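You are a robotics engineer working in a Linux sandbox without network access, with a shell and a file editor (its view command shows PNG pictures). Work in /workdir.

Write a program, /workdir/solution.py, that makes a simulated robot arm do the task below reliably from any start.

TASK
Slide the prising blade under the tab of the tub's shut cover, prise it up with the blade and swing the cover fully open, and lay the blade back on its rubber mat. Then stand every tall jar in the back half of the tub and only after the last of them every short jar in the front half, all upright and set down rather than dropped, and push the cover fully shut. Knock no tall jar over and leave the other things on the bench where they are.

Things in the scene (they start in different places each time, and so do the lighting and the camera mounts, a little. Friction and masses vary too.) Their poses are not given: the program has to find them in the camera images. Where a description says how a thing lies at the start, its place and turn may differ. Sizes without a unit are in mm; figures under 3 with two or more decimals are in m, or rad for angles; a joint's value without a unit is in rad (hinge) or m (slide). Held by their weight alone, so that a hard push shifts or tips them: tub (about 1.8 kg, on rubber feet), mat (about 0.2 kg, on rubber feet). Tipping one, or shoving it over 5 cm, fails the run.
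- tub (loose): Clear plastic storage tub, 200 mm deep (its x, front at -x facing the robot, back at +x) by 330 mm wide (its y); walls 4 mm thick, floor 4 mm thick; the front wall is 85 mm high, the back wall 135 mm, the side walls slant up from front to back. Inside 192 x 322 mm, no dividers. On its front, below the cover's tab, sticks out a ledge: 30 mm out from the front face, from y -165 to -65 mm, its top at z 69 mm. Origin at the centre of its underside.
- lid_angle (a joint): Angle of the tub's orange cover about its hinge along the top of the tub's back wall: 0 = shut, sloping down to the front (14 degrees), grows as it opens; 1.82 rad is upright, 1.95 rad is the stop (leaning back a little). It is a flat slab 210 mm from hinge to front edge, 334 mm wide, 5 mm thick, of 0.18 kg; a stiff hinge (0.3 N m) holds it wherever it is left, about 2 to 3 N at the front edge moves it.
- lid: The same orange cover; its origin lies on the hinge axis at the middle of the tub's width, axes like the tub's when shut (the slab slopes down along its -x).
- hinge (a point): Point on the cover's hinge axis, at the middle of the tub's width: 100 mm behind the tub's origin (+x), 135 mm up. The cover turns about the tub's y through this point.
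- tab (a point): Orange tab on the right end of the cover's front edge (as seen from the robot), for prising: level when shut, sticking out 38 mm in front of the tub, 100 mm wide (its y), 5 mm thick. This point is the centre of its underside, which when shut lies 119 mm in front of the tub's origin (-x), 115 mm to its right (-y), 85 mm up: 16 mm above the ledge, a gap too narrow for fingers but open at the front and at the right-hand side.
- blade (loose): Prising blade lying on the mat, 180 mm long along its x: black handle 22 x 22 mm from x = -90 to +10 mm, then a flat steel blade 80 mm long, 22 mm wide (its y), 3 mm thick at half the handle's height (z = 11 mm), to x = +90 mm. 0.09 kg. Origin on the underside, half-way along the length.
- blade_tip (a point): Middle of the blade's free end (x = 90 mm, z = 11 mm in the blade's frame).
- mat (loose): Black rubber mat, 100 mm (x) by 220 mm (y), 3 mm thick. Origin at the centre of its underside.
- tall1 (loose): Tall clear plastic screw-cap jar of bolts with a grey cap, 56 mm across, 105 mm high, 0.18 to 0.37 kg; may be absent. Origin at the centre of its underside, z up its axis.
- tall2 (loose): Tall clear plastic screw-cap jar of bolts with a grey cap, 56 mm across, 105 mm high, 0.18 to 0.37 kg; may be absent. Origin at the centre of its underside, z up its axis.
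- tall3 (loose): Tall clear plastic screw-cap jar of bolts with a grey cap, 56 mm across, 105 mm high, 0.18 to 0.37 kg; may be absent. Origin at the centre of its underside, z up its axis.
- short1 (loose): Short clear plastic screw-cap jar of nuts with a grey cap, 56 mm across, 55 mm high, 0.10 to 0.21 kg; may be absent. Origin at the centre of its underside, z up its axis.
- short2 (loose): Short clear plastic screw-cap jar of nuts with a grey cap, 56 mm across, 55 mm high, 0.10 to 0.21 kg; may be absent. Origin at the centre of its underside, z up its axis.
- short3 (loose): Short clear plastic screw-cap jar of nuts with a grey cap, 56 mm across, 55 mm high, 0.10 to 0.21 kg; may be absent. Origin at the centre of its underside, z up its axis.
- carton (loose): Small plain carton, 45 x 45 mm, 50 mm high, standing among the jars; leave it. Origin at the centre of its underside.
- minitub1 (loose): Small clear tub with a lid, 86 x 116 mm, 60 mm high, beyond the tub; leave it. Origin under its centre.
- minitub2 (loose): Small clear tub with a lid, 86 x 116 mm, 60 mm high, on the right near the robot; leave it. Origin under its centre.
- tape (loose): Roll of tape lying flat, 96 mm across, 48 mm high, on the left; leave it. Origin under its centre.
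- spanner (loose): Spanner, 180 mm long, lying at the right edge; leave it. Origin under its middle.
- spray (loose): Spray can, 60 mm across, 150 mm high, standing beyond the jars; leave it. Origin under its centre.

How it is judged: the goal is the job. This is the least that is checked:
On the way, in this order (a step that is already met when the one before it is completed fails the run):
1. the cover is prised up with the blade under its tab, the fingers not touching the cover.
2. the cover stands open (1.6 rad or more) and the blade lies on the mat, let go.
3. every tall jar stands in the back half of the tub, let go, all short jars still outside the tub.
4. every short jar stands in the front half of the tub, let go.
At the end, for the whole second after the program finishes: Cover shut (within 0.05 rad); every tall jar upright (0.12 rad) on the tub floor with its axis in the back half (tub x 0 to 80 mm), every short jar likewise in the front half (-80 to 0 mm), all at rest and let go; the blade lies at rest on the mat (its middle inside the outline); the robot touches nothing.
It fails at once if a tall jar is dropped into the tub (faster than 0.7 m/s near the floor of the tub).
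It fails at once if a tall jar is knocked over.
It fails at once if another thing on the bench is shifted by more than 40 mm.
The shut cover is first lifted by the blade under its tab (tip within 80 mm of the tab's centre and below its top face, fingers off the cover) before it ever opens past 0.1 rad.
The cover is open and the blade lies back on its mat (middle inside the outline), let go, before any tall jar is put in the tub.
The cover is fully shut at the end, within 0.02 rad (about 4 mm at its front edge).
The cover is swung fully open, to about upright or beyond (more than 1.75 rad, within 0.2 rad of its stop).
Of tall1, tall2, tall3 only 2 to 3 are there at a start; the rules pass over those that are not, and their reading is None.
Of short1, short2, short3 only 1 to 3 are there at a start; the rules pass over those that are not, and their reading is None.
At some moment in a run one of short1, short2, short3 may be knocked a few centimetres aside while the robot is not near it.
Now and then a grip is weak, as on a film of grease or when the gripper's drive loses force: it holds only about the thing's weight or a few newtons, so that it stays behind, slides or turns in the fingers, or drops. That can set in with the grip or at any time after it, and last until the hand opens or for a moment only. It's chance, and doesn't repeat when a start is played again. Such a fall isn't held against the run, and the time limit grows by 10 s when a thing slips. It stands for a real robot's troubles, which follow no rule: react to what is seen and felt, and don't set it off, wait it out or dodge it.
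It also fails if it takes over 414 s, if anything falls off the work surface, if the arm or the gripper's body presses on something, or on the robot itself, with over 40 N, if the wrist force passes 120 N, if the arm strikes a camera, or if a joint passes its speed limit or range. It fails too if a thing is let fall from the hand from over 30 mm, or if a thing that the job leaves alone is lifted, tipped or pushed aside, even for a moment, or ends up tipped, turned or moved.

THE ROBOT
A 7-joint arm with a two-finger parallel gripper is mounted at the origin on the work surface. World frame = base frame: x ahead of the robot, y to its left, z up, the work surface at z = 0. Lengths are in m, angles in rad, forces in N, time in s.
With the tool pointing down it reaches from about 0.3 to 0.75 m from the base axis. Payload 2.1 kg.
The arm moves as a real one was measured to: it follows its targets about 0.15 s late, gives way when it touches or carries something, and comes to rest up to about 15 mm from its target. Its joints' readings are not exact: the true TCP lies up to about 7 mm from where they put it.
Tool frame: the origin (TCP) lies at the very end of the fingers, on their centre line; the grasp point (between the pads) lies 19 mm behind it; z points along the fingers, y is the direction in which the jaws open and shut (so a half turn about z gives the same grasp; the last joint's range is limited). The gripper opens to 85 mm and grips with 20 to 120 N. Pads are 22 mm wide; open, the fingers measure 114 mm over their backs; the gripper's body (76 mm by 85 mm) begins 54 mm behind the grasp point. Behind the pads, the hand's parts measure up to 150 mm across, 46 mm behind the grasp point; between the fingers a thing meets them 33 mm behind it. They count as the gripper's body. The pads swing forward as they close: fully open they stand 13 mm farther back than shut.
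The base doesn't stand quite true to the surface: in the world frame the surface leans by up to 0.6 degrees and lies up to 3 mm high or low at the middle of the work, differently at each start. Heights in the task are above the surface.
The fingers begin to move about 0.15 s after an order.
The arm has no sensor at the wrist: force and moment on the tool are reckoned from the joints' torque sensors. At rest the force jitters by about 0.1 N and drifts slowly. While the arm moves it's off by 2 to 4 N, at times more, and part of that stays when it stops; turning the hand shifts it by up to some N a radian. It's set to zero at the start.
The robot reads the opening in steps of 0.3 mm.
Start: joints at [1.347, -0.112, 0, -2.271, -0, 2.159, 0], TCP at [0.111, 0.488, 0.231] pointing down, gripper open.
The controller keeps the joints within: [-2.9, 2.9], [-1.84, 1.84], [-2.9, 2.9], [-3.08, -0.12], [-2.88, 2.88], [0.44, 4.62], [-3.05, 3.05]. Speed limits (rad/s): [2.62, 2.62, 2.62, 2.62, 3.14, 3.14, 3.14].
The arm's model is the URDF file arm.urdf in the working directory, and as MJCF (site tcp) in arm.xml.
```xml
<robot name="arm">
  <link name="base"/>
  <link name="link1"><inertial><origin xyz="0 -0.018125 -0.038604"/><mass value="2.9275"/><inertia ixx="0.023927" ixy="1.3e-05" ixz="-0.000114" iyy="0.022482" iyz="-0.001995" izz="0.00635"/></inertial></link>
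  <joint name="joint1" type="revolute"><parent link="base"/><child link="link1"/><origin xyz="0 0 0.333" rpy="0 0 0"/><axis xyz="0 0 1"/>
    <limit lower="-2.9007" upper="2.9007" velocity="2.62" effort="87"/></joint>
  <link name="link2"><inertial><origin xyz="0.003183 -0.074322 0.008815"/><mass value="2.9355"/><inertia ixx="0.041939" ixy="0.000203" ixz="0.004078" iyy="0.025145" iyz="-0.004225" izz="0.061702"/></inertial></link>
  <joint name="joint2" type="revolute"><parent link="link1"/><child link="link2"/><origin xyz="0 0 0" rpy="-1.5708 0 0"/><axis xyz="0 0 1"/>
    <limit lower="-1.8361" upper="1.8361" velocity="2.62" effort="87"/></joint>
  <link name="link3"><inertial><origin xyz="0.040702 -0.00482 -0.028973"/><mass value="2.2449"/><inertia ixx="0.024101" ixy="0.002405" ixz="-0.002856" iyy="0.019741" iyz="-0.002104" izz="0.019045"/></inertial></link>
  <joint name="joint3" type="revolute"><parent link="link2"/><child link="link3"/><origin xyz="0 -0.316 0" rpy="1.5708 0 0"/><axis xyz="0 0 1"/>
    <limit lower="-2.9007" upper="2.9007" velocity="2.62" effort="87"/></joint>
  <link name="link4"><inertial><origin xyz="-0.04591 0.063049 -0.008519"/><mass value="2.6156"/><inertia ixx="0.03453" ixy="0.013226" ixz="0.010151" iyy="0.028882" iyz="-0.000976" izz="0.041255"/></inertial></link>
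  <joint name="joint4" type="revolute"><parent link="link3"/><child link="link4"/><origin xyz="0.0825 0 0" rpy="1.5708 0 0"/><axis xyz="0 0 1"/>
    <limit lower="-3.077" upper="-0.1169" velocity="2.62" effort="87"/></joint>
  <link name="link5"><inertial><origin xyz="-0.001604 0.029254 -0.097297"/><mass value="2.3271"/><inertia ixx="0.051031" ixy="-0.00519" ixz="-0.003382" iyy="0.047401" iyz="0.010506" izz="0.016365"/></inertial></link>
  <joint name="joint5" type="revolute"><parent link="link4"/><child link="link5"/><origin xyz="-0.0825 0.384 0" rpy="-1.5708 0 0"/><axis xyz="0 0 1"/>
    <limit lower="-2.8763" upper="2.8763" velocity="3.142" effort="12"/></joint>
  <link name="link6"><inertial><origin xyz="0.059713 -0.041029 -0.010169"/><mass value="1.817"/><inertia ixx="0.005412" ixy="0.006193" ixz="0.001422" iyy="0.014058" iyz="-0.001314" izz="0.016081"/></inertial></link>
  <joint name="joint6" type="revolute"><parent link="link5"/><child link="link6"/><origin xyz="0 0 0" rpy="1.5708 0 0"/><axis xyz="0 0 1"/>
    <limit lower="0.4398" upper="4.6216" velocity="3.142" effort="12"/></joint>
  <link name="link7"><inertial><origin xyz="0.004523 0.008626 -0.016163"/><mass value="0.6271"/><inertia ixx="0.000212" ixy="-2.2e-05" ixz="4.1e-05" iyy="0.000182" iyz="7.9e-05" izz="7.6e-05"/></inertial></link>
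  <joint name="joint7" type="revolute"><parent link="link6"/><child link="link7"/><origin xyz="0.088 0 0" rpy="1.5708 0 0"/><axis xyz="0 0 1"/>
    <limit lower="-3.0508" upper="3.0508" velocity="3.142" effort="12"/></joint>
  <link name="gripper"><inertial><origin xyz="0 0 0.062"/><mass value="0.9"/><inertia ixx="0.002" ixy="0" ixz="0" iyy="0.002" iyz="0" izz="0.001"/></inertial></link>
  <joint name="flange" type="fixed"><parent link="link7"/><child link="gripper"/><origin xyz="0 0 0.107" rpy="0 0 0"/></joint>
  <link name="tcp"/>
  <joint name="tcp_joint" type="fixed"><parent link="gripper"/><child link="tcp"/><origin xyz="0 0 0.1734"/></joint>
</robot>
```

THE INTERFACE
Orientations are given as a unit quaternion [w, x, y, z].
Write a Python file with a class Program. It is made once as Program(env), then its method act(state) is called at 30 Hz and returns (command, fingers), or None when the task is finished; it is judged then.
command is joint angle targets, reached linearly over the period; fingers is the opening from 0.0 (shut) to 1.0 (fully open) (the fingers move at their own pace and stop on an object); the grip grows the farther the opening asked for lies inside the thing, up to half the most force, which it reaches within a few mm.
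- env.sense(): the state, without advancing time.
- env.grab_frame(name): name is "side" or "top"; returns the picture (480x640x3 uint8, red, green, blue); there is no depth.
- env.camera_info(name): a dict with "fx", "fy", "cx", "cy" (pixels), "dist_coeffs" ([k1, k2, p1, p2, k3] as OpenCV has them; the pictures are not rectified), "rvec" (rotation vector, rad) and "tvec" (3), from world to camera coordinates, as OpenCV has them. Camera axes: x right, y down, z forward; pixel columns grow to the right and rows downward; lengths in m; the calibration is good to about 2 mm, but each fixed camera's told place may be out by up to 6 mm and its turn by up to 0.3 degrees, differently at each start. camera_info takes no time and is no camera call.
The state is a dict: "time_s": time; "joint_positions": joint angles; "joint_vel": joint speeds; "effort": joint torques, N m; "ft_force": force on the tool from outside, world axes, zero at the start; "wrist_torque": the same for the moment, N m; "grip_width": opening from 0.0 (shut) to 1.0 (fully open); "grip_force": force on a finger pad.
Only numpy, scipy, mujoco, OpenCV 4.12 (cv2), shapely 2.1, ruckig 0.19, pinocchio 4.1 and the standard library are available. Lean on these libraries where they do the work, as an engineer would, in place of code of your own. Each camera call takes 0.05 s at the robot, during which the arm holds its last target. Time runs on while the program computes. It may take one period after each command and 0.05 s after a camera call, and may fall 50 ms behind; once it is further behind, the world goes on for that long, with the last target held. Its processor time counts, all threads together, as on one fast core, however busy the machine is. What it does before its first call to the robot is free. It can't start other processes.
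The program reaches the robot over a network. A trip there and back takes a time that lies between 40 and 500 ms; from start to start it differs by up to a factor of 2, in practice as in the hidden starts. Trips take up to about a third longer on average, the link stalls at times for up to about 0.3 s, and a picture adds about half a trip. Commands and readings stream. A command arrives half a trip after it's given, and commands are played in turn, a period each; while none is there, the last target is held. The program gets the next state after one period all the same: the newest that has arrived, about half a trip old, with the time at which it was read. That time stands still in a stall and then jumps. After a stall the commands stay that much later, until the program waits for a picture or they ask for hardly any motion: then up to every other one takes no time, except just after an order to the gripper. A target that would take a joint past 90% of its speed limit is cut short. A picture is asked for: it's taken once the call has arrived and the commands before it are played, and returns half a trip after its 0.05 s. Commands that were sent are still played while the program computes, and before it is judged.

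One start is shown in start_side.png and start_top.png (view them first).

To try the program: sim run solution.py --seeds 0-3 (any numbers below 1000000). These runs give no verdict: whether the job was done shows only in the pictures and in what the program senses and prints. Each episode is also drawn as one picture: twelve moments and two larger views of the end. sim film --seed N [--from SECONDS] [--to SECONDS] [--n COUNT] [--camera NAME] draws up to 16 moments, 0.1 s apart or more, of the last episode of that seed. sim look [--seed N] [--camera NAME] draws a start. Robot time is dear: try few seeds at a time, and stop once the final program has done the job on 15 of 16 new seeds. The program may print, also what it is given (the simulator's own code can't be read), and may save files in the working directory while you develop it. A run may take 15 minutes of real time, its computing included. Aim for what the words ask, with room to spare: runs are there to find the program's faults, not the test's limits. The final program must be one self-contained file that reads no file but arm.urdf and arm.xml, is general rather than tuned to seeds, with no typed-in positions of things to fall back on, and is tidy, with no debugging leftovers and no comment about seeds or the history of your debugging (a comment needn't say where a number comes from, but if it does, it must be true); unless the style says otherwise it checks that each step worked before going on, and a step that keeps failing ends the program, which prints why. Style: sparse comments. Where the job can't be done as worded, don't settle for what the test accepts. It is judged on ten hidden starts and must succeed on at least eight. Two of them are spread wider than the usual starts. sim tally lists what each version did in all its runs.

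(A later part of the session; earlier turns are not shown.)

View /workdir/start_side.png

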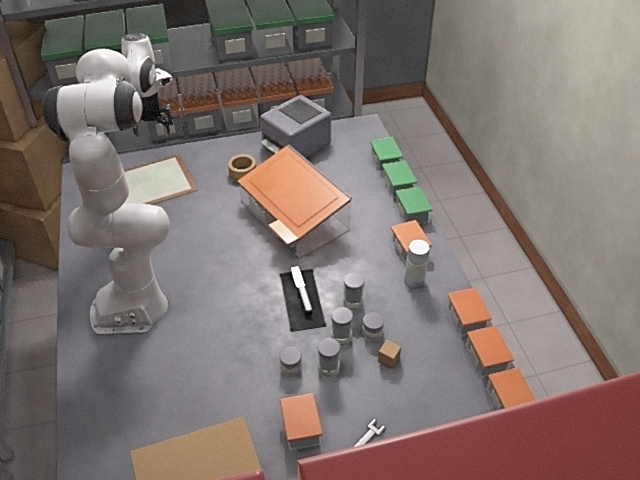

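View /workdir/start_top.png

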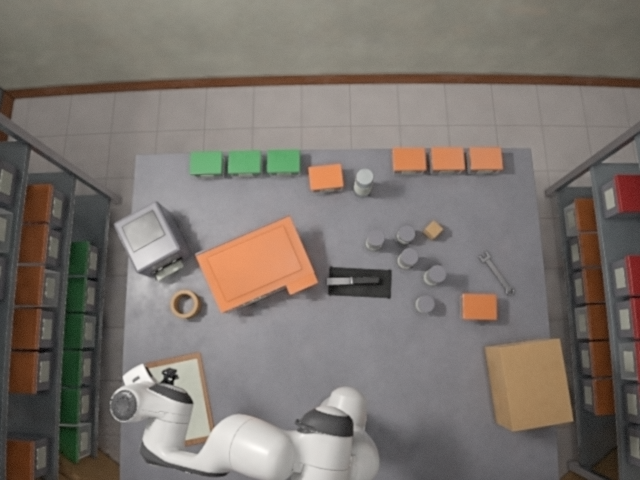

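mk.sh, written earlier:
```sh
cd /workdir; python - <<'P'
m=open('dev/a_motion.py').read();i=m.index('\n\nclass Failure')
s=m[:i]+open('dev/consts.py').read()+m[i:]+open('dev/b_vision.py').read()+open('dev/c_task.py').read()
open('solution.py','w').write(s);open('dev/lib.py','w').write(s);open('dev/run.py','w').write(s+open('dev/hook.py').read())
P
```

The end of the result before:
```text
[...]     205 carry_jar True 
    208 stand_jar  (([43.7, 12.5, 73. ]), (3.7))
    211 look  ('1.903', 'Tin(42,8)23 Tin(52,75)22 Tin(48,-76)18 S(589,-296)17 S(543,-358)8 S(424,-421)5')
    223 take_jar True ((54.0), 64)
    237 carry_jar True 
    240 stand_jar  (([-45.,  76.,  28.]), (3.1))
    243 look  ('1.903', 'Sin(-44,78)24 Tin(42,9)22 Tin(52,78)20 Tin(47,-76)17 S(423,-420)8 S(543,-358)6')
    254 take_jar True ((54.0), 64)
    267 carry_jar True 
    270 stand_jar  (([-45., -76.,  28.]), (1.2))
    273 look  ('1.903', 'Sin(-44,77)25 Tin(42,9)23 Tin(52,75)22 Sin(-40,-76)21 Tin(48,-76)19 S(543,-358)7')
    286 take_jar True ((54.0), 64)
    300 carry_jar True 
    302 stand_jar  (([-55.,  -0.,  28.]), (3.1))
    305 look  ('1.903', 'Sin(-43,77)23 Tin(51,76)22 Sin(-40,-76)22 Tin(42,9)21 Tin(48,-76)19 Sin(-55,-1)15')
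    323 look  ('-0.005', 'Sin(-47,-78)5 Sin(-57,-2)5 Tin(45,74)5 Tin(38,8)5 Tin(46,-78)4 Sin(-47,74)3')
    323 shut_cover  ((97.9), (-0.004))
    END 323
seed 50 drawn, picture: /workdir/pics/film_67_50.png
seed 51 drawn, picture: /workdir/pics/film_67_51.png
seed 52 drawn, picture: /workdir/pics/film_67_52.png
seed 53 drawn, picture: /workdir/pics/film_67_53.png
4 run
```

```bash
cd /workdir && sim film --seed 51 --from 150 --to 160 --n 12 --camera side; python dev/lp.py 51:144:160; cat dev/sh.py
```

```text
picture: /workdir/pics/part_1_51.png
from off import *
T=[]
for a in sys.argv[1:]:
    s,t=a.split(':');D=pickle.load(open(f'data/run{s}.pkl','rb'));r=[]
    for n in('top','side'):
        c=Camera(D['info'][n],17);c.centre,c.rotation=D['cams'][n];sh=min([x for x in D['shots'] if x[0]==n],key=lambda x:abs(x[1]-float(t)));v=View(c,sh[4])
        u=c.project(D['tub'][:3]+.08*UP);M=np.c_[np.eye(2)*3.3,220-3.3*u];w=cv2.warpAffine(v.rgb,M,(440,440),flags=cv2.INTER_CUBIC);r.append(((w/np.median(w)-1)*200+128).clip(0,255).astype(np.uint8))
    T.append(np.hstack(r))
cv2.imwrite('/tmp/T.png',np.vstack([np.hstack(T[i:i+2]) for i in range(0,len(T),2)])[...,::-1])
```

View /workdir/pics/part_1_51.png

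View /tmp/T.png

```bash
cd /workdir && cat > dev/z.py <<'P'
from off import *
# seed x y t...
s=sys.argv[1];p=np.array([float(sys.argv[2]),float(sys.argv[3]),.05]);T=[]
D=pickle.load(open(f'data/run{s}.pkl','rb'))
for t in sys.argv[4:]:
    r=[]
    for n in('top','side'):
        c=Camera(D['info'][n],17);c.centre,c.rotation=D['cams'][n];sh=min([x for x in D['shots'] if x[0]==n],key=lambda x:abs(x[1]-float(t)));v=View(c,sh[4])
        u=c.project(p);M=np.c_[np.eye(2)*3.3,220-3.3*u];w=cv2.warpAffine(v.rgb,M,(440,440),flags=cv2.INTER_CUBIC);r.append(((w/np.median(w)-1)*200+128).clip(0,255).astype(np.uint8))
    T.append(np.vstack(r))
cv2.imwrite('/tmp/Z.png',np.hstack(T)[...,::-1])
P
python dev/z.py 51 .413 -.467 0 144 160
```

View /tmp/Z.png

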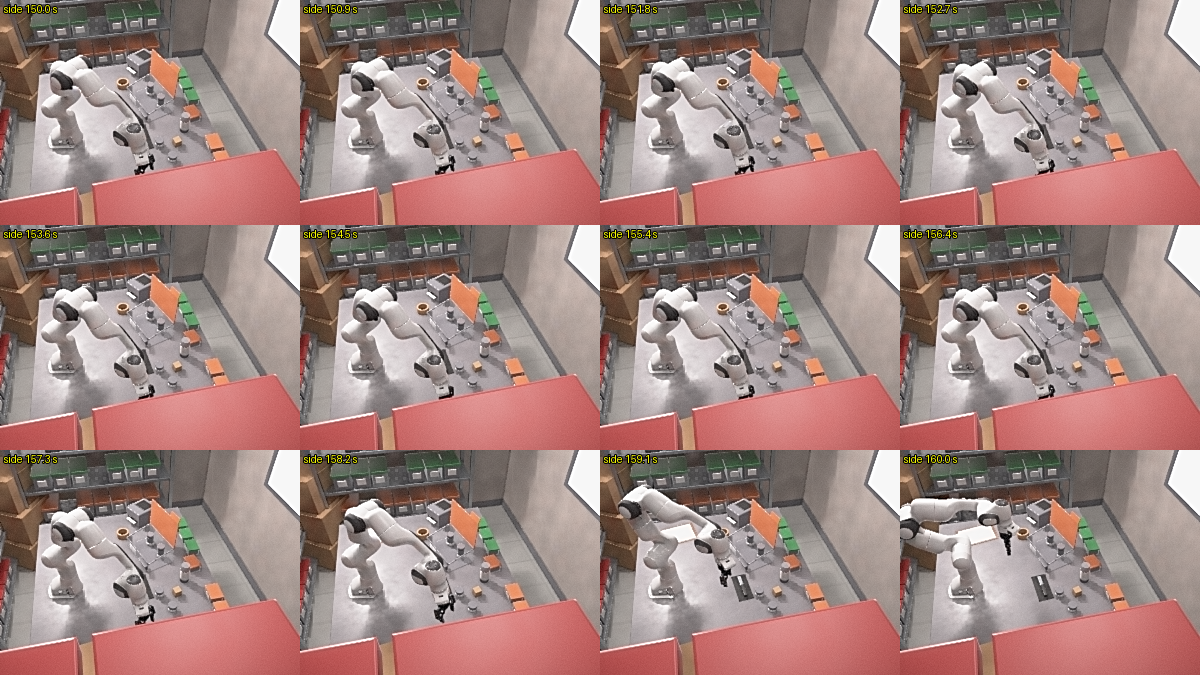

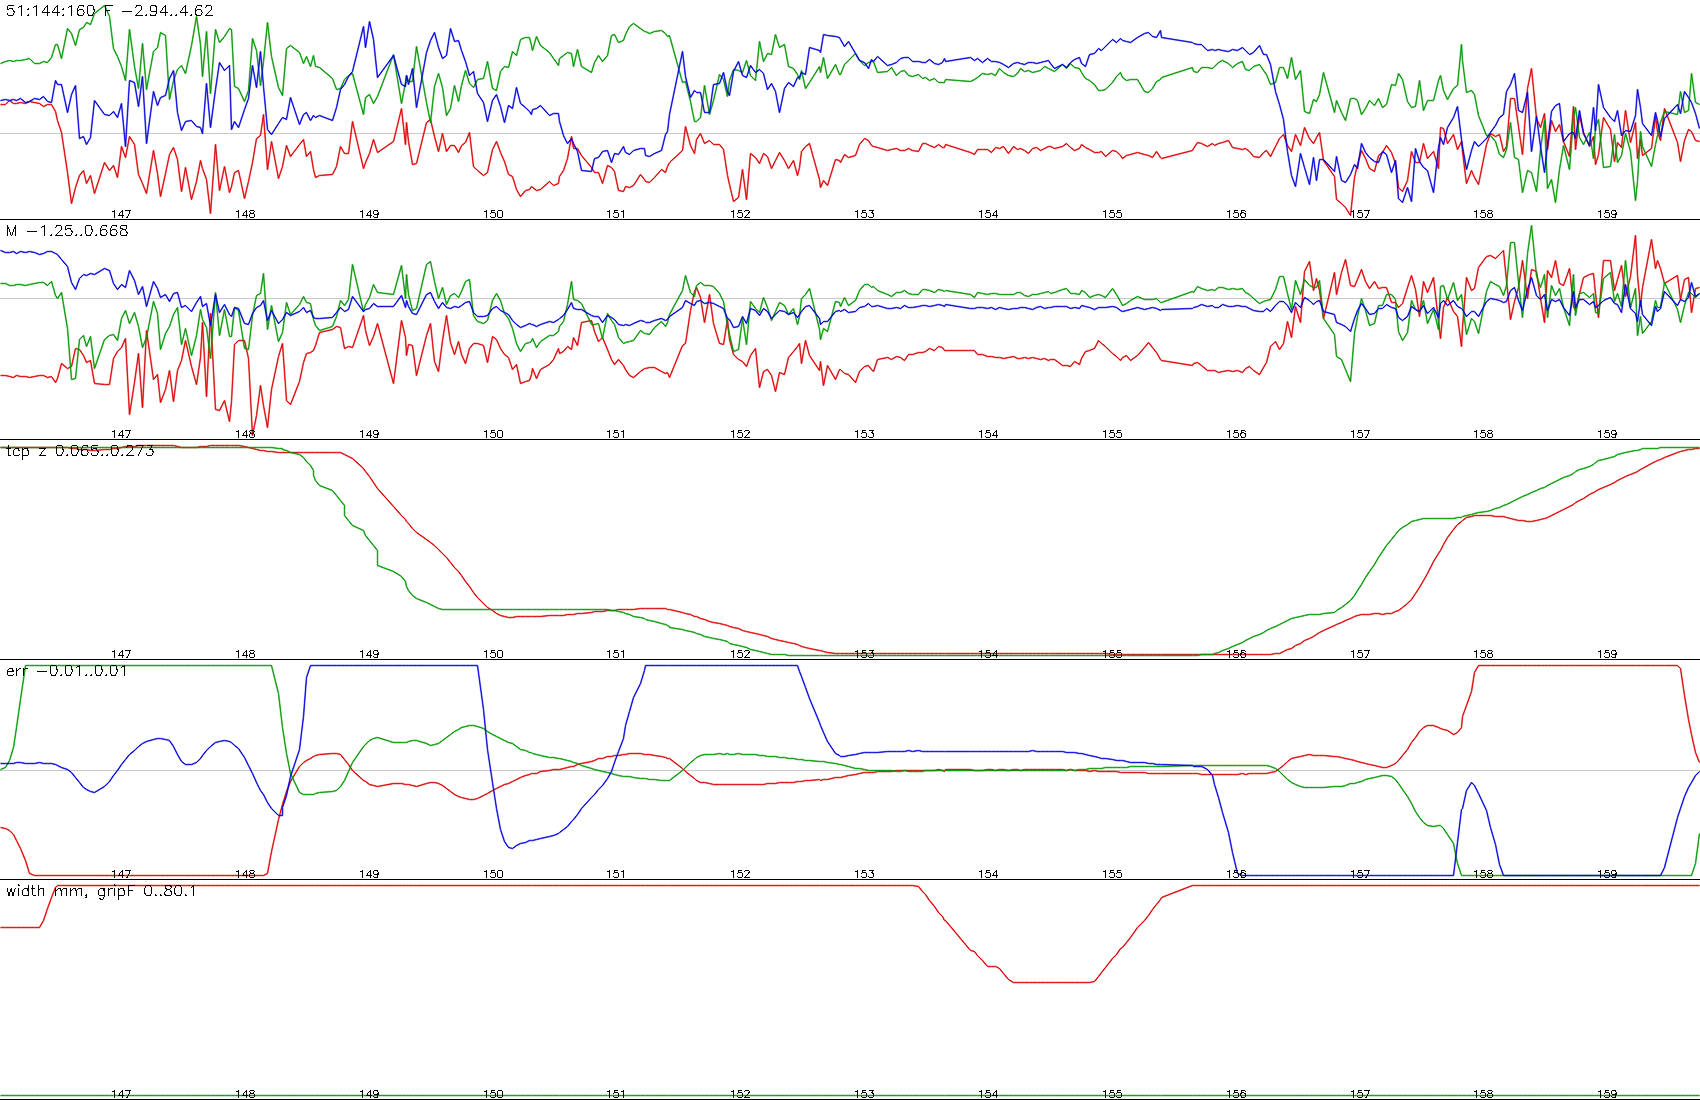

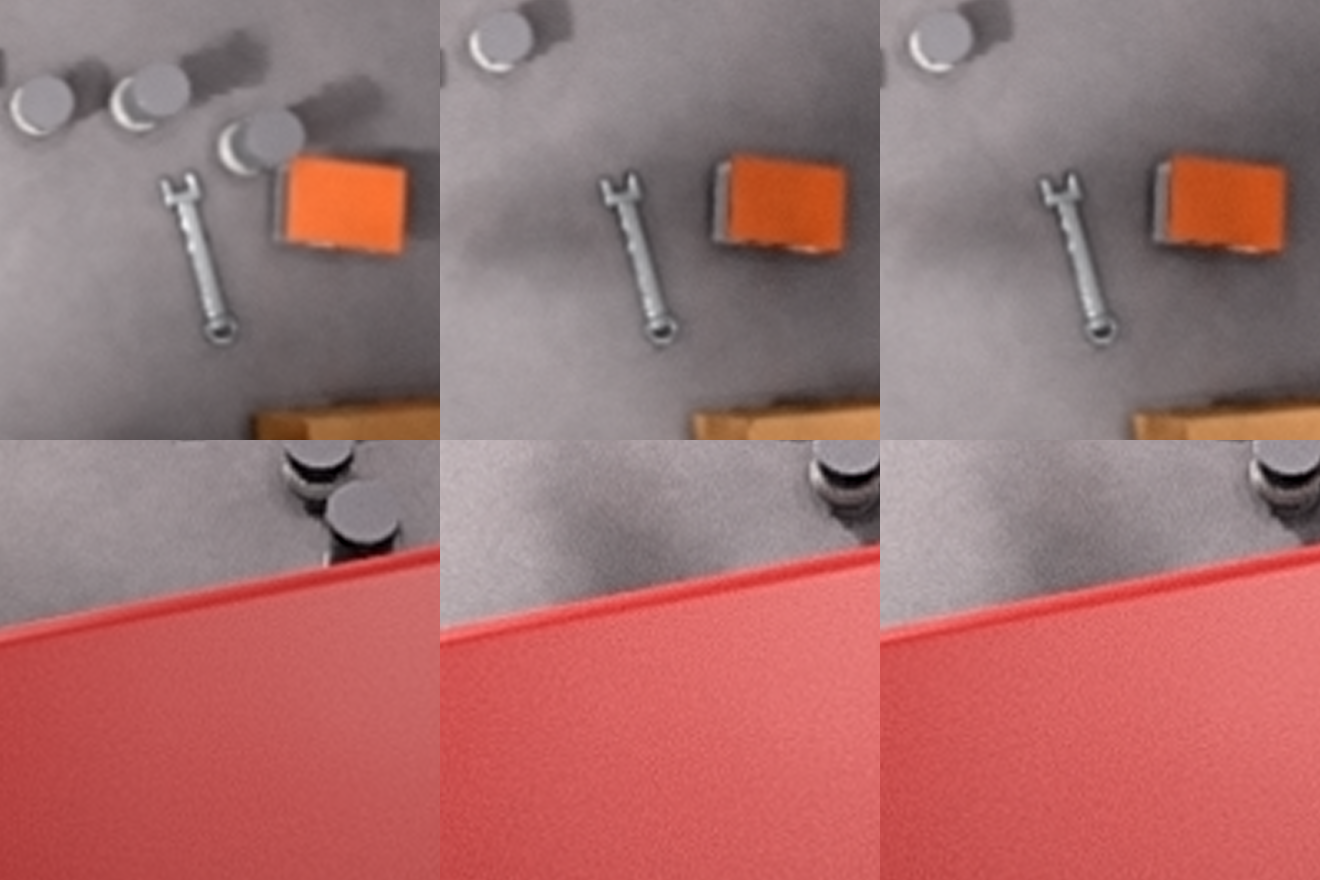

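```bash
cd /workdir && cat dev/j4.py dev/j8.py dev/j5.py dev/off.py
```

```text
from off import *
from multiprocessing import Pool
TR=pickle.load(open('data/truth.pkl','rb'))
def one(s):
    top,side,tub,mat,q=views(s);R=[]
    C=cap_candidates(top,.08,.27)
    for h in(.055,.105):
        B=np.r_[[top.camera.slide(c,h) for c in C],cap_candidates(side,h,.45)]
        B=B[(np.hypot(B[:,0],B[:,1])<.82)&(B[:,0]>.2)&(B[:,1]<.3)]
        B,v=centre_caps(top,B,[(.006,.002),(.001,.0005)]);B=B[(v>.1)&(sample(top.colour,top.camera.project(B))<.25)]
        S,v=centre_caps(side,B,[(.004,.002)])
        R.append((B,np.c_[jar_cues(top,B,h),jar_cues(side,S,h)]))
    return R,[(centre_caps(top,p[None],[(.008,.002),(.001,.0005)])[0][0],k) for p,k in TR[s]]
if __name__=='__main__':
    import time;t=time.time();r=one(0);print(time.time()-t,len(r[0][0][0]))
    o=Pool(4).map(one,range(48));pickle.dump([x[0] for x in o],open('data/feat2.pkl','wb'));pickle.dump([x[1] for x in o],open('data/truth2.pkl','wb'))
from off import *
from multiprocessing import Pool
import re,glob
def parse(files):
    R={}
    for f in files:
        for l in open(f):
            m=re.match(r'seed (\d+): ',l)
            if m:s=int(m[1]);R[s]=[]
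            m=re.match(r'\s+(\d+) look ',l)
            if m:R[s].append((float(m[1]),[(a,b,np.array([float(x),float(y)])/1e3,float(v)) for a,b,x,y,v in re.findall(r'([TS])(in)?\((-?\d+),(-?\d+)\)(-?\d+)',l)]))
    return R
def one(a):
    s,looks=a;D=pickle.load(open(f'data/run{s}.pkl','rb'));out=[]
    for i,(t,js) in list(enumerate(looks[:-1] if s!=2 else looks))[(s%2)::2] if s!=2 else list(enumerate(looks)):
        V=[]
        for n in('top','side'):
            c=Camera(D['info'][n],17 if n=='top' else 8);c.centre,c.rotation=D['cams'][n];V.append(View(c,min([x for x in D['shots'] if x[0]==n],key=lambda x:abs(x[1]-t))[4]))
        top,side=V;fl=D['floor'];js=[j for j in js if j[3]>=1]+([('T','in',np.array([.053,.078]),5)] if s==2 and i==2 else [])
        tr=[(centre_caps(top,np.r_[placed([*p,0],D['tub'])[:2] if b else p,fl+(.105 if a=='T' else .055)][None],[(.003,.001)])[0][0],int(a=='T')) for a,b,p,v in js]
        C=cap_candidates(top,fl+.08,.27);R=[]
        for k,h in enumerate((.055,.105)):
            B=np.vstack([top.camera.slide(C,fl+h),cap_candidates(side,fl+h,.45)]+[p for p,j in tr if j==k]);B=B[np.hypot(B[:,0],B[:,1])<.85]
            B,v=centre_caps(top,B,[(.006,.002),(.001,.0005)]);B=B[(v>.1)&(sample(top.colour,top.camera.project(B))<.25)]
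            S,v=centre_caps(side,B,[(.004,.002)]);R.append((B,np.c_[jar_cues(top,B,h),jar_cues(side,S,h)]))
        out.append((R,tr))
    return out
if __name__=='__main__':
    o=sum(Pool(4).map(one,parse(sys.argv[1:]).items()),[])
    F=pickle.load(open('data/feat2.pkl','rb'))[:48]+[x[0] for x in o];T=pickle.load(open('data/truth2.pkl','rb'))[:48]+[x[1] for x in o]
    pickle.dump(F,open('data/feat2.pkl','wb'));pickle.dump(T,open('data/truth2.pkl','wb'));print(len(F))
from off import *
from scipy.optimize import minimize
D=pickle.load(open('data/feat.pkl','rb'));F=pickle.load(open('data/feat2.pkl','rb'));LAB=pickle.load(open('data/lab.pkl','rb'))
import os
if os.path.exists('data/truth2.pkl'):TR=pickle.load(open('data/truth2.pkl','rb'))
else:TR=[[(p,k) for p,k,v in l if k<2 and v>1.2] for l in LAB]
NT=13;NN=len(F)
def data(seeds,k):
    X=[];Y=[]
    for s in seeds:
        B,f=F[s][k];y=np.zeros(len(B));use=np.ones(len(B),bool)
        for p,c in TR[s]:
            if c==k:
                d=np.linalg.norm((B-p)[:,:2],axis=1);y[d<.003]=1;use&=(d<.003)|(d>.008)
        X.append(f[use]);Y.append(y[use]);g=f[use].copy();g[:,NT:]=0;far=B[use,1]<-.22;X.append(g[far]);Y.append(y[use][far])
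        g=f[use].copy();g[:,NT+6:]=0;X.append(g[far]);Y.append(y[use][far])
    return np.vstack(X),np.concatenate(Y)
def train(X,Y,lam=.03):
    sg=2*Y-1;wt=np.where(Y>0,2,1.)
    def f(w):
        m=sg*(X@w);return (wt*np.logaddexp(0,-m)).sum()+lam*w[1:]@w[1:],-X.T@(wt*sg/(1+np.exp(np.clip(m,-50,50))))+2*lam*np.r_[0,w[1:]]
    return minimize(f,np.zeros(X.shape[1]),jac=True,method='L-BFGS-B',options={'maxiter':3000}).x
def detect(s,W,hide=0):
    c=[]
    for k in(0,1):
        B,f=F[s][k];f=f.copy()
        if hide:f[B[:,1]<-.27,NT:]=0
        c+=[(v,k,p) for v,p in zip(f@W[k],B)]
    c.sort(key=lambda x:-x[0]);out=[]
    for v,k,p in c:
        if v>-4 and all(np.linalg.norm((p-q)[:2])>.055 for _,_,q,_ in out):
            out.append((v,k,p,v-max([-20]+[w for w,j,q in c if j!=k and np.linalg.norm((p-q)[:2])<.04])))
    return out
if __name__=='__main__':
  T=[];NEW=[None]*NN;pos=[];neg=[]
  for fold in range(4):
    W=[train(*data([s for s in range(NN) if s%4!=fold],k)) for k in(0,1)]
    for s in range(fold,NN,4):
        NEW[s]=out=detect(s,W)
        for hide in(0,1):
          o=detect(s,W,hide)
          for v,k,p,m in o:
            t=[c for q,c in TR[s] if np.linalg.norm((p-q)[:2])<(.006 if c==k else .03)]
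            if not t:print(s,hide,'extra',k,p,round(v,1),round(m,1)) if v>-2.5 else 0
            elif t[0]!=k or v<(0 if not hide else -1) or m<(2 if not hide else 0):print(s,hide,'weak' if t[0]==k else 'WRONG',k,p,round(v,1),round(m,1))
          for q,c in TR[s]:
            if not any(np.linalg.norm((p-q)[:2])<.03 for _,_,p,_ in o):print(s,hide,'MISS',c,q)
  for s in range(NN):
    n=[sum(v>0 and k==j for v,k,p,m in NEW[s]) for j in(0,1)]
    if s<48 and not(1<=n[0]<=3 and 2<=n[1]<=3):print('count',s,n)
  pickle.dump(NEW,open('data/new.pkl','wb'))
  W=np.array([train(*data(range(NN),k)) for k in(0,1)]);np.save('data/W.npy',W);print(W.reshape(2,2,-1))
import sys;sys.path.insert(0,'dev')
from lib import *
import pickle
np.set_printoptions(precision=2,suppress=True,linewidth=190)
def views(s):
    d=pickle.load(open(f'data/s{s}.pkl','rb'));top,side=[View(Camera(d['info'][n],17 if n=='top' else 8),d['im'][n]) for n in('top','side')]
    tub=find_tub(top,0);mat=find_mat(top,0);sheet=box([-0.05, 0.05], [-0.11, 0.11], [0, 0.003])
    f=lambda v:fit_outline([(v.camera,v.orange)],lambda x:cover_parts(x,0),tub*[1,1,0,1],[.02,.02,1e-5,.1],.12,(7,4,2.5))
    (a,qa),(b,qb)=f(top),f(side);side.camera.correct(np.r_[(a-b)[:3],0,0,0])
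    m,qm=fit_outline([(side.camera,-side.grey/np.median(side.grey[140:330,180:440]))],lambda v:[placed(sheet,v)],mat,[.02,.02,1e-5,.1],.15)
    side.camera.correct(np.r_[(a-b+mat-m)[:3],0,0,0])
    return top,side,a,mat,(qa,qb,qm)
```

```bash
cd /workdir && export OMP_NUM_THREADS=1; sed -E 's/T\(41[0-9],-46[0-9]\)[0-9]+//' /tmp/o_50-53 > /tmp/o_c50; python dev/j4.py; python dev/j8.py /tmp/o_2-9 /tmp/o_c50; python dev/j5.py
```

```text
1.1981308460235596 22
83
12 0 extra 0 [ 0.5  -0.61  0.05] 4.5 3.7
12 1 extra 0 [ 0.5  -0.61  0.05] 4.5 2.1
16 1 WRONG 0 [ 0.29 -0.33  0.05] 1.0 0.2
24 0 extra 0 [ 0.31 -0.59  0.05] -1.1 5.5
24 1 extra 0 [ 0.31 -0.59  0.05] -1.1 5.5
36 0 extra 0 [ 0.27 -0.76  0.05] -2.1 6.5
36 1 extra 0 [ 0.44 -0.35  0.05] -1.1 9.0
36 1 extra 0 [ 0.27 -0.76  0.05] -2.1 6.5
44 1 extra 0 [ 0.5  -0.3   0.05] -1.0 6.1
52 0 extra 0 [0.59 0.59 0.05] -2.2 6.4
52 1 extra 0 [0.59 0.59 0.05] -2.2 6.4
56 0 extra 0 [ 0.27 -0.75  0.06] -2.4 4.4
56 1 extra 0 [ 0.27 -0.75  0.06] -2.4 4.4
60 1 weak 0 [ 0.37 -0.29  0.06] -1.0 5.8
80 0 extra 1 [ 0.61 -0.55  0.11] 0.1 11.8
80 1 extra 1 [ 0.61 -0.55  0.11] 0.1 11.8
1 0 extra 0 [0.73 0.21 0.05] -2.1 9.8
1 0 extra 0 [ 0.29 -0.74  0.05] -2.1 6.3
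1 1 extra 0 [ 0.43 -0.52  0.05] -1.8 6.9
1 1 extra 0 [0.73 0.21 0.05] -2.1 9.8
1 1 extra 0 [ 0.29 -0.74  0.05] -2.1 6.3
9 0 extra 0 [ 0.31 -0.63  0.05] -1.2 6.3
9 1 extra 0 [ 0.31 -0.63  0.05] -1.2 5.5
33 0 extra 0 [ 0.56 -0.48  0.05] -2.3 8.3
33 1 extra 0 [ 0.27 -0.54  0.05] -2.3 9.5
33 1 extra 0 [ 0.56 -0.48  0.05] -2.3 8.4
41 0 extra 1 [ 0.79 -0.11  0.1 ] -2.3 17.7
41 1 extra 1 [ 0.79 -0.11  0.1 ] -2.3 17.7
45 0 extra 1 [ 0.78 -0.18  0.1 ] -1.4 18.4
45 1 extra 1 [ 0.78 -0.18  0.1 ] -1.4 18.4
53 0 extra 0 [0.59 0.59 0.05] -2.1 3.8
53 1 extra 0 [0.59 0.59 0.05] -2.1 3.8
61 0 extra 1 [ 0.83 -0.09  0.11] -2.3 13.8
61 1 extra 1 [ 0.83 -0.09  0.11] -2.3 13.8
65 0 extra 0 [0.48 0.39 0.06] -1.7 18.3
65 1 extra 0 [0.48 0.39 0.06] -1.7 18.3
77 1 weak 0 [ 0.47 -0.37  0.05] -1.8 2.7
81 0 extra 1 [ 0.61 -0.55  0.11] 0.1 11.4
81 1 extra 1 [ 0.61 -0.55  0.11] 0.1 11.4
6 1 weak 0 [ 0.36 -0.35  0.06] -1.1 3.4
18 0 extra 0 [ 0.3  -0.76  0.05] -1.3 12.1
18 1 extra 0 [ 0.3  -0.76  0.05] -1.3 12.1
22 1 extra 0 [ 0.4  -0.47  0.05] -2.0 7.1
26 0 extra 0 [ 0.28 -0.74  0.05] -0.9 7.4
26 1 extra 0 [ 0.25 -0.74  0.05] -0.2 8.8
34 0 extra 0 [ 0.25 -0.56  0.05] -1.7 8.9
34 1 extra 0 [ 0.25 -0.56  0.05] -1.7 8.9
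42 1 extra 0 [ 0.25 -0.52  0.05] -1.8 8.7
46 0 extra 1 [ 0.81 -0.1   0.1 ] 0.5 20.5
46 1 extra 1 [ 0.81 -0.1   0.1 ] 0.5 20.5
50 0 extra 0 [0.6  0.26 0.06] -1.9 13.5
50 1 extra 0 [0.6  0.26 0.06] -1.9 13.5
54 0 extra 0 [0.59 0.59 0.05] -2.1 4.1
54 1 extra 0 [0.59 0.59 0.05] -2.1 4.1
58 0 extra 0 [ 0.5  -0.6   0.06] -2.5 7.7
58 1 extra 0 [ 0.5  -0.6   0.06] -2.5 8.1
78 1 WRONG 1 [ 0.46 -0.36  0.1 ] -1.7 0.5
82 0 extra 1 [ 0.61 -0.55  0.11] 0.1 11.6
82 1 extra 1 [ 0.61 -0.55  0.11] 0.1 11.6
7 1 extra 0 [ 0.26 -0.59  0.05] -1.8 7.5
7 1 extra 0 [ 0.43 -0.28  0.05] -2.4 6.2
11 1 extra 0 [ 0.36 -0.41  0.05] -1.7 8.7
15 1 WRONG 0 [ 0.31 -0.36  0.05] -1.6 0.7
19 1 WRONG 1 [ 0.51 -0.38  0.1 ] 0.0 1.0
27 0 extra 0 [ 0.44 -0.62  0.05] -2.1 12.2
27 1 extra 0 [ 0.44 -0.62  0.05] -2.1 12.2
31 0 extra 0 [ 0.31 -0.75  0.05] -2.4 10.7
31 1 extra 0 [ 0.31 -0.75  0.05] -2.4 10.7
35 0 extra 0 [ 0.27 -0.75  0.05] 0.5 2.7
35 1 extra 0 [ 0.27 -0.75  0.05] 0.5 2.7
47 0 extra 0 [ 0.35 -0.53  0.05] -2.5 6.7
47 1 extra 0 [ 0.54 -0.33  0.05] -1.3 5.6
47 1 extra 0 [ 0.35 -0.53  0.05] -2.5 6.7
59 0 extra 0 [ 0.5  -0.6   0.06] -1.2 10.2
59 1 extra 0 [ 0.5  -0.6   0.06] -1.2 10.6
63 0 extra 0 [ 0.53 -0.63  0.06] 2.5 22.5
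63 1 extra 0 [ 0.53 -0.63  0.06] 2.5 22.5
63 1 extra 0 [ 0.43 -0.28  0.06] -1.2 7.6
63 1 extra 0 [ 0.26 -0.59  0.06] -1.8 6.0
75 0 extra 1 [ 0.34 -0.49  0.1 ] 0.3 10.1
75 0 extra 0 [ 0.45 -0.7   0.05] -1.0 4.4
75 1 extra 1 [ 0.34 -0.49  0.1 ] 0.3 10.1
75 1 extra 0 [ 0.45 -0.7   0.05] -1.0 4.4
79 0 extra 1 [ 0.61 -0.55  0.11] -0.1 12.0
79 1 extra 1 [ 0.61 -0.55  0.11] -0.1 12.0
count 12 [4, 2]
count 35 [np.int64(4), np.int64(2)]
count 46 [2, 4]
[[[ 11.71  -6.99   6.17  -5.67 -14.44   2.63  -1.1   -0.79   1.96   2.93  -5.45   6.42   9.62]
  [  5.72  -5.79   4.07   2.42  -2.3    4.2   -3.01   0.97  -2.27  -0.66  -0.64   3.42   1.42]]

 [[ 12.85 -10.47   5.63  -0.     0.29   2.53  -5.34   7.82   2.04  -2.05  -3.86   3.45   6.75]
  [  7.28  -6.58   2.37   4.21  -0.02   3.02  -5.41  -2.83  -0.34   3.05  -0.04   6.93   0.89]]]
```

```bash
cd /workdir && cat > dev/setw.py <<'P'
import numpy as np
W=np.round(np.load('data/W.npy'),1)+0.0
c=open('dev/consts.py').read()
i=c.index('JAR_WEIGHTS = {');j=c.index('}\n',i)+2
f=lambda r:str([float(x) for x in r])
c=c[:i]+'JAR_WEIGHTS = {\n    SHORT: [%s,\n            %s],\n    TALL: [%s,\n           %s],\n}\n'%(f(W[0,:13]),f(W[0,13:]),f(W[1,:13]),f(W[1,13:]))+c[j:]
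open('dev/consts.py','w').write(c)
P
python dev/setw.py; sh dev/mk.sh; OMP_NUM_THREADS=1 python dev/k1.py | awk '{print $1,$2,$4,$6,$7,$8,$9,$10,$11,$12}' | sort -k3 -n | head -14;  python - <<'P'
import sys;sys.path.insert(0,'dev')
from lib import *
import pickle
k=Kinematics()
for z in(.025,.07,.2,.27):
  print(z,[max(r for r in np.arange(.6,.95,.005) if k.reaches(pose(r*heading(-.5)+z*UP,-.5,t))).round(3) for t in(0,.25,.5)])
S=pickle.load(open('data/scenes.pkl','rb'))
B=np.array([j.base[:2] for s in S for j in s[3] if j.score>2]);r=np.hypot(*B.T);print(np.sort(r)[[0,1,2,-3,-2,-1]],B.min(0),B.max(0))
print([(i,j.base.round(2),round(j.score,1)) for i,s in enumerate(S) for j in s[3] if j.score<3])
P
```

View /workdir/pics/film_67_53.png

```text
39 0 1.2 9.9 [] [ 0.81 -0.11 -0. ]
20 0 3.3 8.6 [] [ 0.79 -0.17 -0. ]
16 0 3.8 5.6 [] [ 0.82 -0.1 -0. ]
35 0 3.8 13.5 [(array([ 0.27, -0.75]), 0.055, np.float64(0.0), 0.2)]
14 -1 4.2 12.3 [(array([ 0.51, -0.41]), 0.055, np.float64(4.2), 0.29)]
27 0 4.7 10.8 [] [ 0.77 -0.11 -0. ]
10 0 5.2 9.1 [] [ 0.79 -0.08 -0. ]
17 0 5.7 12.1 [(array([0.42, 0.54]), 0.055, np.float64(-3.0), 0.31)] [
3 0 6.6 20.4 [] [ 0.77 -0.12 -0. ]
32 0 6.7 12.5 [] [ 0.78 -0.13 -0. ]
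41 0 6.8 7.7 [(array([ 0.46, -0.53]), 0.055, np.float64(-3.2), 0.21)]
25 0 7.0 22.0 [] [ 0.79 -0.14 -0. ]
45 0 7.2 15.7 [] [ 0.76 -0.17 -0. ]
0 0 7.3 19.9 [] [ 0.83 -0.09 -0. ]
0.025 [np.float64(0.805), np.float64(0.87), np.float64(0.92)]
0.07 [np.float64(0.805), np.float64(0.87), np.float64(0.925)]
0.2 [np.float64(0.79), np.float64(0.86), np.float64(0.925)]
0.27 [np.float64(0.77), np.float64(0.845), np.float64(0.915)]
[0.43071365 0.44405447 0.4472755  0.7212964  0.72241304 0.72659184] [ 0.2905 -0.542 ] [ 0.71908431 -0.05582588]
[(1, array([ 0.29, -0.74, -0.  ]), np.float64(-1.9)), (1, array([ 0.73,  0.21, -0.  ]), np.float64(-2.2)), (4, array([ 0.26, -0.74, -0.  ]), np.float64(-2.8)), (8, array([ 0.26, -0.71, -0.  ]), np.float64(-3.6)), (17, array([ 0.42,  0.54, -0.  ]), np.float64(-3.0)), (29, array([ 0.58, -0.44, -0.  ]), np.float64(-3.6)), (35, array([ 0.27, -0.75, -0.  ]), np.float64(0.0)), (36, array([ 0.27, -0.76, -0.  ]), np.float64(-2.5)), (37, array([ 0.42, -0.51, -0.  ]), np.float64(-3.4)), (39, array([ 0.52, -0.46, -0.  ]), np.float64(1.2)), (41, array([ 0.46, -0.53, -0.  ]), np.float64(-3.2))]
```

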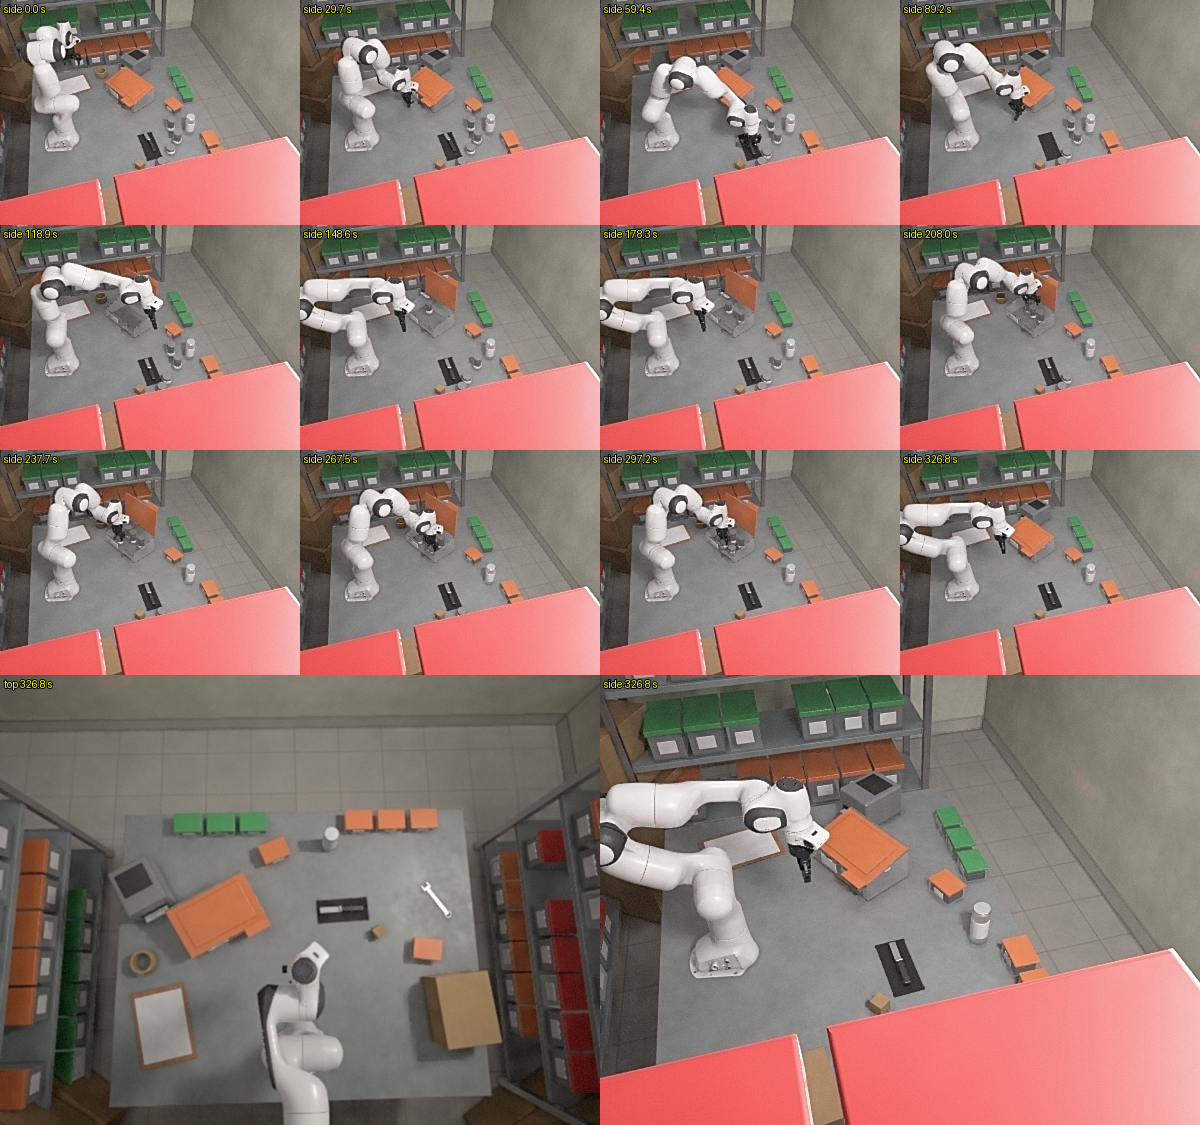

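```bash
cd /workdir && python - <<'P'
t=open('dev/c_task.py').read()
def rep(a,b,n=1):
    global t
    assert t.count(a)>=1,a
    t=t.replace(a,b)
rep("spots = [(row, y + shift, 0, bonus) for y, bonus in ((side, 0.3), (-side, 0.2), (0, 0.1)) for shift in (0, -0.004, 0.004)]","spots = [(row, y, 0, bonus) for y, bonus in ((side, 0.3), (-side, 0.2), (0, 0.1))]")
rep("self.counts = {TALL: 2, SHORT: 1}","self.counts = dict(FEWEST_JARS)")
rep('''                self.hints.append(Jar(jar.base, jar.height, -30))
''','''                self.hints.append(Jar(jar.base, jar.height, -30))
                self.counts[jar.height] = max(self.counts[jar.height] - (jar.score > SURE), FEWEST_JARS[jar.height])
''')
rep("jar.score > 3][:3]","jar.score > SURE][:3]")
rep("jar.score > 0.5","jar.score > LIKELY")
rep("jar.score > 0]","jar.score > LIKELY]")
rep('''        yield from self.hover(hand, 0.045)
''','''        yield from robot.line(raised(hand, CARRY_HEIGHT), 0.35)
        yield from self.hover(hand, 0.045)
''')
rep('''            self.blade = find_blade_on_mat(self.top, self.mat)
            if self.angle > 1.8 and self.blade is not None:
                return
''','''            self.blade = find_blade_on_mat(self.top, self.mat)
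            if self.blade is None:
                self.blade = find_fallen_blade(self.top, self.floor, self.robot.tcp)
            if self.angle > 1.8 and self.blade is not None and (np.abs(local(self.blade[:3], self.mat)[:2]) < [0.04, 0.08]).all():
                return
''')
open('dev/c_task.py','w').write(t)
t=open('dev/consts.py').read()
rep("SPRAY_HEIGHT","FEWEST_JARS = {TALL: 2, SHORT: 1}\nSPRAY_HEIGHT")
rep("}\n\nOPEN","}\nSURE, LIKELY = 3, -1\n\nOPEN")
open('dev/consts.py','w').write(t)
t=open('dev/b_vision.py').read()
rep("< 0.82 and","< 0.785 and")
rep('''def find_clutter''','''def find_fallen_blade(top, floor, tcp):
    """The blade's frame, from its black handle on the bench or in the tub, or None."""
    cell = 0.003
    dark = -top.grey / np.median(top.plan(top.grey, 0, 0.02))
    image = top.plan(dark, floor + 0.018, cell).clip(-0.7, -0.4) + 0.55
    around = shapely.Point(0, 0).buffer(0.78) - shapely.Point(top.camera.slide(tcp, floor)[:2]).buffer(0.08) - shapely.Point(0, 0).buffer(0.28)
    handle = shapely.box(-0.05, -0.011, 0.05, 0.011)
    patches = [(handle, 1), (handle.buffer(0.014) - handle.buffer(0.003), -1)]
    score, x, y, yaw = best_match(image * plan_mask(around, cell), cell, np.arange(0, np.pi, 0.04), patches)
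    print("fallen", score, x, y, yaw)
    if score < 0.15:
        return None
    frames = [np.r_[[x, y, floor] + 0.04 * heading(a), a] for a in (yaw, yaw - np.pi)]
    sides = np.array([np.linspace([0.02, y, 0.0125], [0.09, y, 0.0125], 9) for y in (-0.011, 0.011)])
    return max(frames, key=lambda frame: top.alignment(placed(sides, frame)).mean())


def find_clutter''')
open('dev/b_vision.py','w').write(t)
P
cat > dev/drop.py <<'P'

_Q=Program
class Program(_Q):
    n=0;k=0;drop=False
    def job(s):
        s.robot.opening = 0.0
        s.shoot(3, 2)
        yield from s.calibrate()
        s.survey()
        yield from s.feel_bench()
        s.survey();s.note_jars()
        yield from s.open_cover()
    def take_blade(s,g):
        s.drop=False;s.n+=1;s.k=0;s.p('blade',s.blade,'rel',local(s.blade[:3],s.mat))
        return (yield from super().take_blade(g))
    def act(s,st):
        c=super().act(st)
        if c is None:return c
        h=s.robot.hand
        if s.n==1 and s.tag=='insert_blade' and h[2]>.12:s.drop=True
        if s.n==2 and s.tag=='prise' and h[2]>.095:s.drop=True
        if s.n==3 and s.tag=='lay_blade':s.drop=True
        if s.tag=='look':s.drop=False
        return (c[0],.027/.085) if s.drop and s.robot.width>.015 and s.robot.grips(HANDLE) and not setattr(s,'k',s.k+1) and s.k<40 else c
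P
cat > dev/go2.sh <<'P'
cd /workdir; sh dev/mk.sh; cat dev/run.py $2 > dev/run2.py; sim run dev/run2.py --seeds $1 > /tmp/o_$1; awk '/^seed [0-9]+:/{s=$2; sub(":","",s)} /data\/r_/{print "mv "$1" data/run"s".pkl"}' /tmp/o_$1 | sh; sed 's/np.float64//g; s/array//g' /tmp/o_$1
P
sed -i 's/return (c\[0\],.027\/.085) if s.drop.*/s.k+=s.drop\n        return (c[0],.028\/.085) if 0<s.k<25 else c/' dev/drop.py; sh dev/go2.sh 54-55 dev/drop.py | cut -c1-200
```

```text
seed 54: ran (108.54 s, 7.83 s of it while the program computed)
  peaks (forces smoothed over 0.04 s; joint_speed as a share of its limit): {'wrist_N': 14.64, 'joint_speed': 0.47}
  printed:
    data/r_5491635.pkl
    3 ** weak/lost (True, False) calibrate [152.  493.7 223.1] 0.0
    3 ** weak/lost (False, False) calibrate [169.  492.1 222.3] 0.0
    20 calibrate  (([-8.6, 10.1, 10.3,  5.7, 19.1, -2.5, -0. ]), ([0.226, 0.324, 0.075, 0.232, 0.216, 0.076, 0.189, 0.184, 0.172]))
    32 feel_bench  ((-0.3), ([ 0.502,  0.28 , -0.   ,  0.394]), 'T(580,-414)21 T(551,-259)15 S(422,-340)10 T(674,-143)9')
    32 blade [ 0.56  -0.035  0.003  1.649] rel [-0.014 -0.044  0.003]
    44 take_blade True (BladeGrip(along=-0.025, turn=0, tilt=0, height=(0.004627708674117662)), (-1.8), (20.6))
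    45 insert_blade False 
    45 ** weak/lost (True, np.False_) lay_blade [564.4 -60.9 124.7] 13.3
    46 lay_blade  -1.8
    46 ** weak/lost (np.False_, np.False_) look [563.2 -60.7 231.9] 0.0
    48 look  ('-0.009', 'T(579,-413)25 T(549,-260)14 T(675,-143)12 S(382,-300)9')
    fallen 0.15722255408763885 0.526 -0.17100000000000004 3.0
    48 blade [ 0.566 -0.177 -0.    -0.142] rel [-0.036  0.096  0.   ]
    62 take_blade False (BladeGrip(along=-0.055, turn=0, tilt=0.25, height=(0.00532019378778744)), (-0.4), (9.1))
    67 look  ('-0.008', 'T(580,-414)24 T(550,-260)16 T(675,-142)12 S(382,-300)11')
    fallen 0.15738752484321594 0.526 -0.17100000000000004 3.04
    67 blade [ 0.566 -0.175 -0.    -0.102] rel [-0.036  0.094  0.   ]
    81 take_blade False (BladeGrip(along=-0.055, turn=0, tilt=0.25, height=(0.004857671929212097)), (-0.4), (9.1))
    86 look  ('-0.008', 'T(580,-414)24 T(551,-259)17 S(382,-300)12 T(674,-141)10')
    fallen 0.1579599678516388 0.529 -0.17100000000000004 3.04
    86 blade [ 0.569 -0.175 -0.    -0.102] rel [-0.039  0.094  0.   ]
    100 take_blade False (BladeGrip(along=-0.055, turn=0, tilt=0.25, height=(0.0031906037440242938)), (-0.4), (9.1))
    105 look  ('-0.008', 'T(580,-414)24 T(550,-260)16 T(675,-142)11 S(383,-301)11')
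    fallen 0.1578044295310974 0.529 -0.17100000000000004 3.04
    Stopped: the cover could not be opened and the blade laid back.
    END 105
seed 55: ran (103.2 s, 7.12 s of it while the program computed)
  peaks (forces smoothed over 0.04 s; joint_speed as a share of its limit): {'wrist_N': 15.16, 'joint_speed': 0.54}
  printed:
    data/r_5350330.pkl
    3 ** weak/lost (True, False) calibrate [167.4 493.2 222.6] 0.0
    3 ** weak/lost (False, False) calibrate [178.4 492.5 222.3] 0.0
    19 calibrate  (([-8.3,  9.7, 10.7,  5.2, 19.5, -2.7,  0. ]), ([0.079, 0.217, 0.347, 0.138, 0.101, 0.368, 0.227, 0.029, 0.245]))
    31 feel_bench  ((-0.3), ([ 0.496,  0.272, -0.   ,  0.304]), 'T(699,-151)22 T(660,-266)19 S(571,-432)13 S(483,-489)11 S(500,-225)9 T(315,-392)5')
    31 blade [ 0.495 -0.054  0.003  2.178] rel [-0.024 -0.003  0.003]
    42 take_blade True (BladeGrip(along=-0.025, turn=3.141592653589793, tilt=0, height=(0.004201343836674785)), (0.2), (20.6))
    44 insert_blade False 
    44 ** weak/lost (True, np.False_) lay_blade [512.1 -75.5 124.6] 0.0
    45 lay_blade  0.2
    45 ** weak/lost (np.False_, False) look [510.7 -75.5 239.4] 0.0
    46 look  ('-0.005', 'T(699,-151)25 T(660,-266)21 S(482,-491)11 S(500,-225)10 S(571,-436)7 T(321,-386)3')
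    fallen 0.19040119647979736 0.529 -0.14100000000000001 0.12
    46 blade [ 0.489 -0.146 -0.    -3.022] rel [-0.041 -0.094  0.   ]
    59 take_blade False (BladeGrip(along=-0.025, turn=3.141592653589793, tilt=0, height=(0.0033347399064907503)), (0.3), (9.1))
    64 look  ('-0.007', 'T(699,-152)25 T(660,-266)20 S(501,-443)11 T(316,-394)11 S(501,-225)11 S(572,-436)8')
    fallen 0.19136565923690796 0.529 -0.14100000000000001 0.16
    64 blade [ 0.49  -0.147 -0.    -2.982] rel [-0.041 -0.095  0.   ]
    77 take_blade False (BladeGrip(along=-0.025, turn=3.141592653589793, tilt=0, height=(0.0037475482933852534)), (0.3), (9.1))
    81 look  ('-0.006', 'T(699,-151)25 T(660,-266)22 S(502,-444)15 T(317,-394)12 S(502,-225)11 S(571,-436)7')
    fallen 0.19163323938846588 0.529 -0.14100000000000001 0.16
    81 blade [ 0.49  -0.147 -0.    -2.982] rel [-0.041 -0.095  0.   ]
    95 take_blade False (BladeGrip(along=-0.025, turn=3.141592653589793, tilt=0, height=(0.003567774220150064)), (0.2), (9.1))
    100 look  ('-0.006', 'T(699,-152)25 T(660,-266)22 S(501,-444)14 S(502,-224)11 T(315,-394)9 S(572,-432)9')
    fallen 0.1915542483329773 0.529 -0.14100000000000001 0.16
    Stopped: the cover could not be opened and the blade laid back.
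    END 100
seed 54 drawn, picture: /workdir/pics/film_69_54.png
seed 55 drawn, picture: /workdir/pics/film_69_55.png
2 run
```

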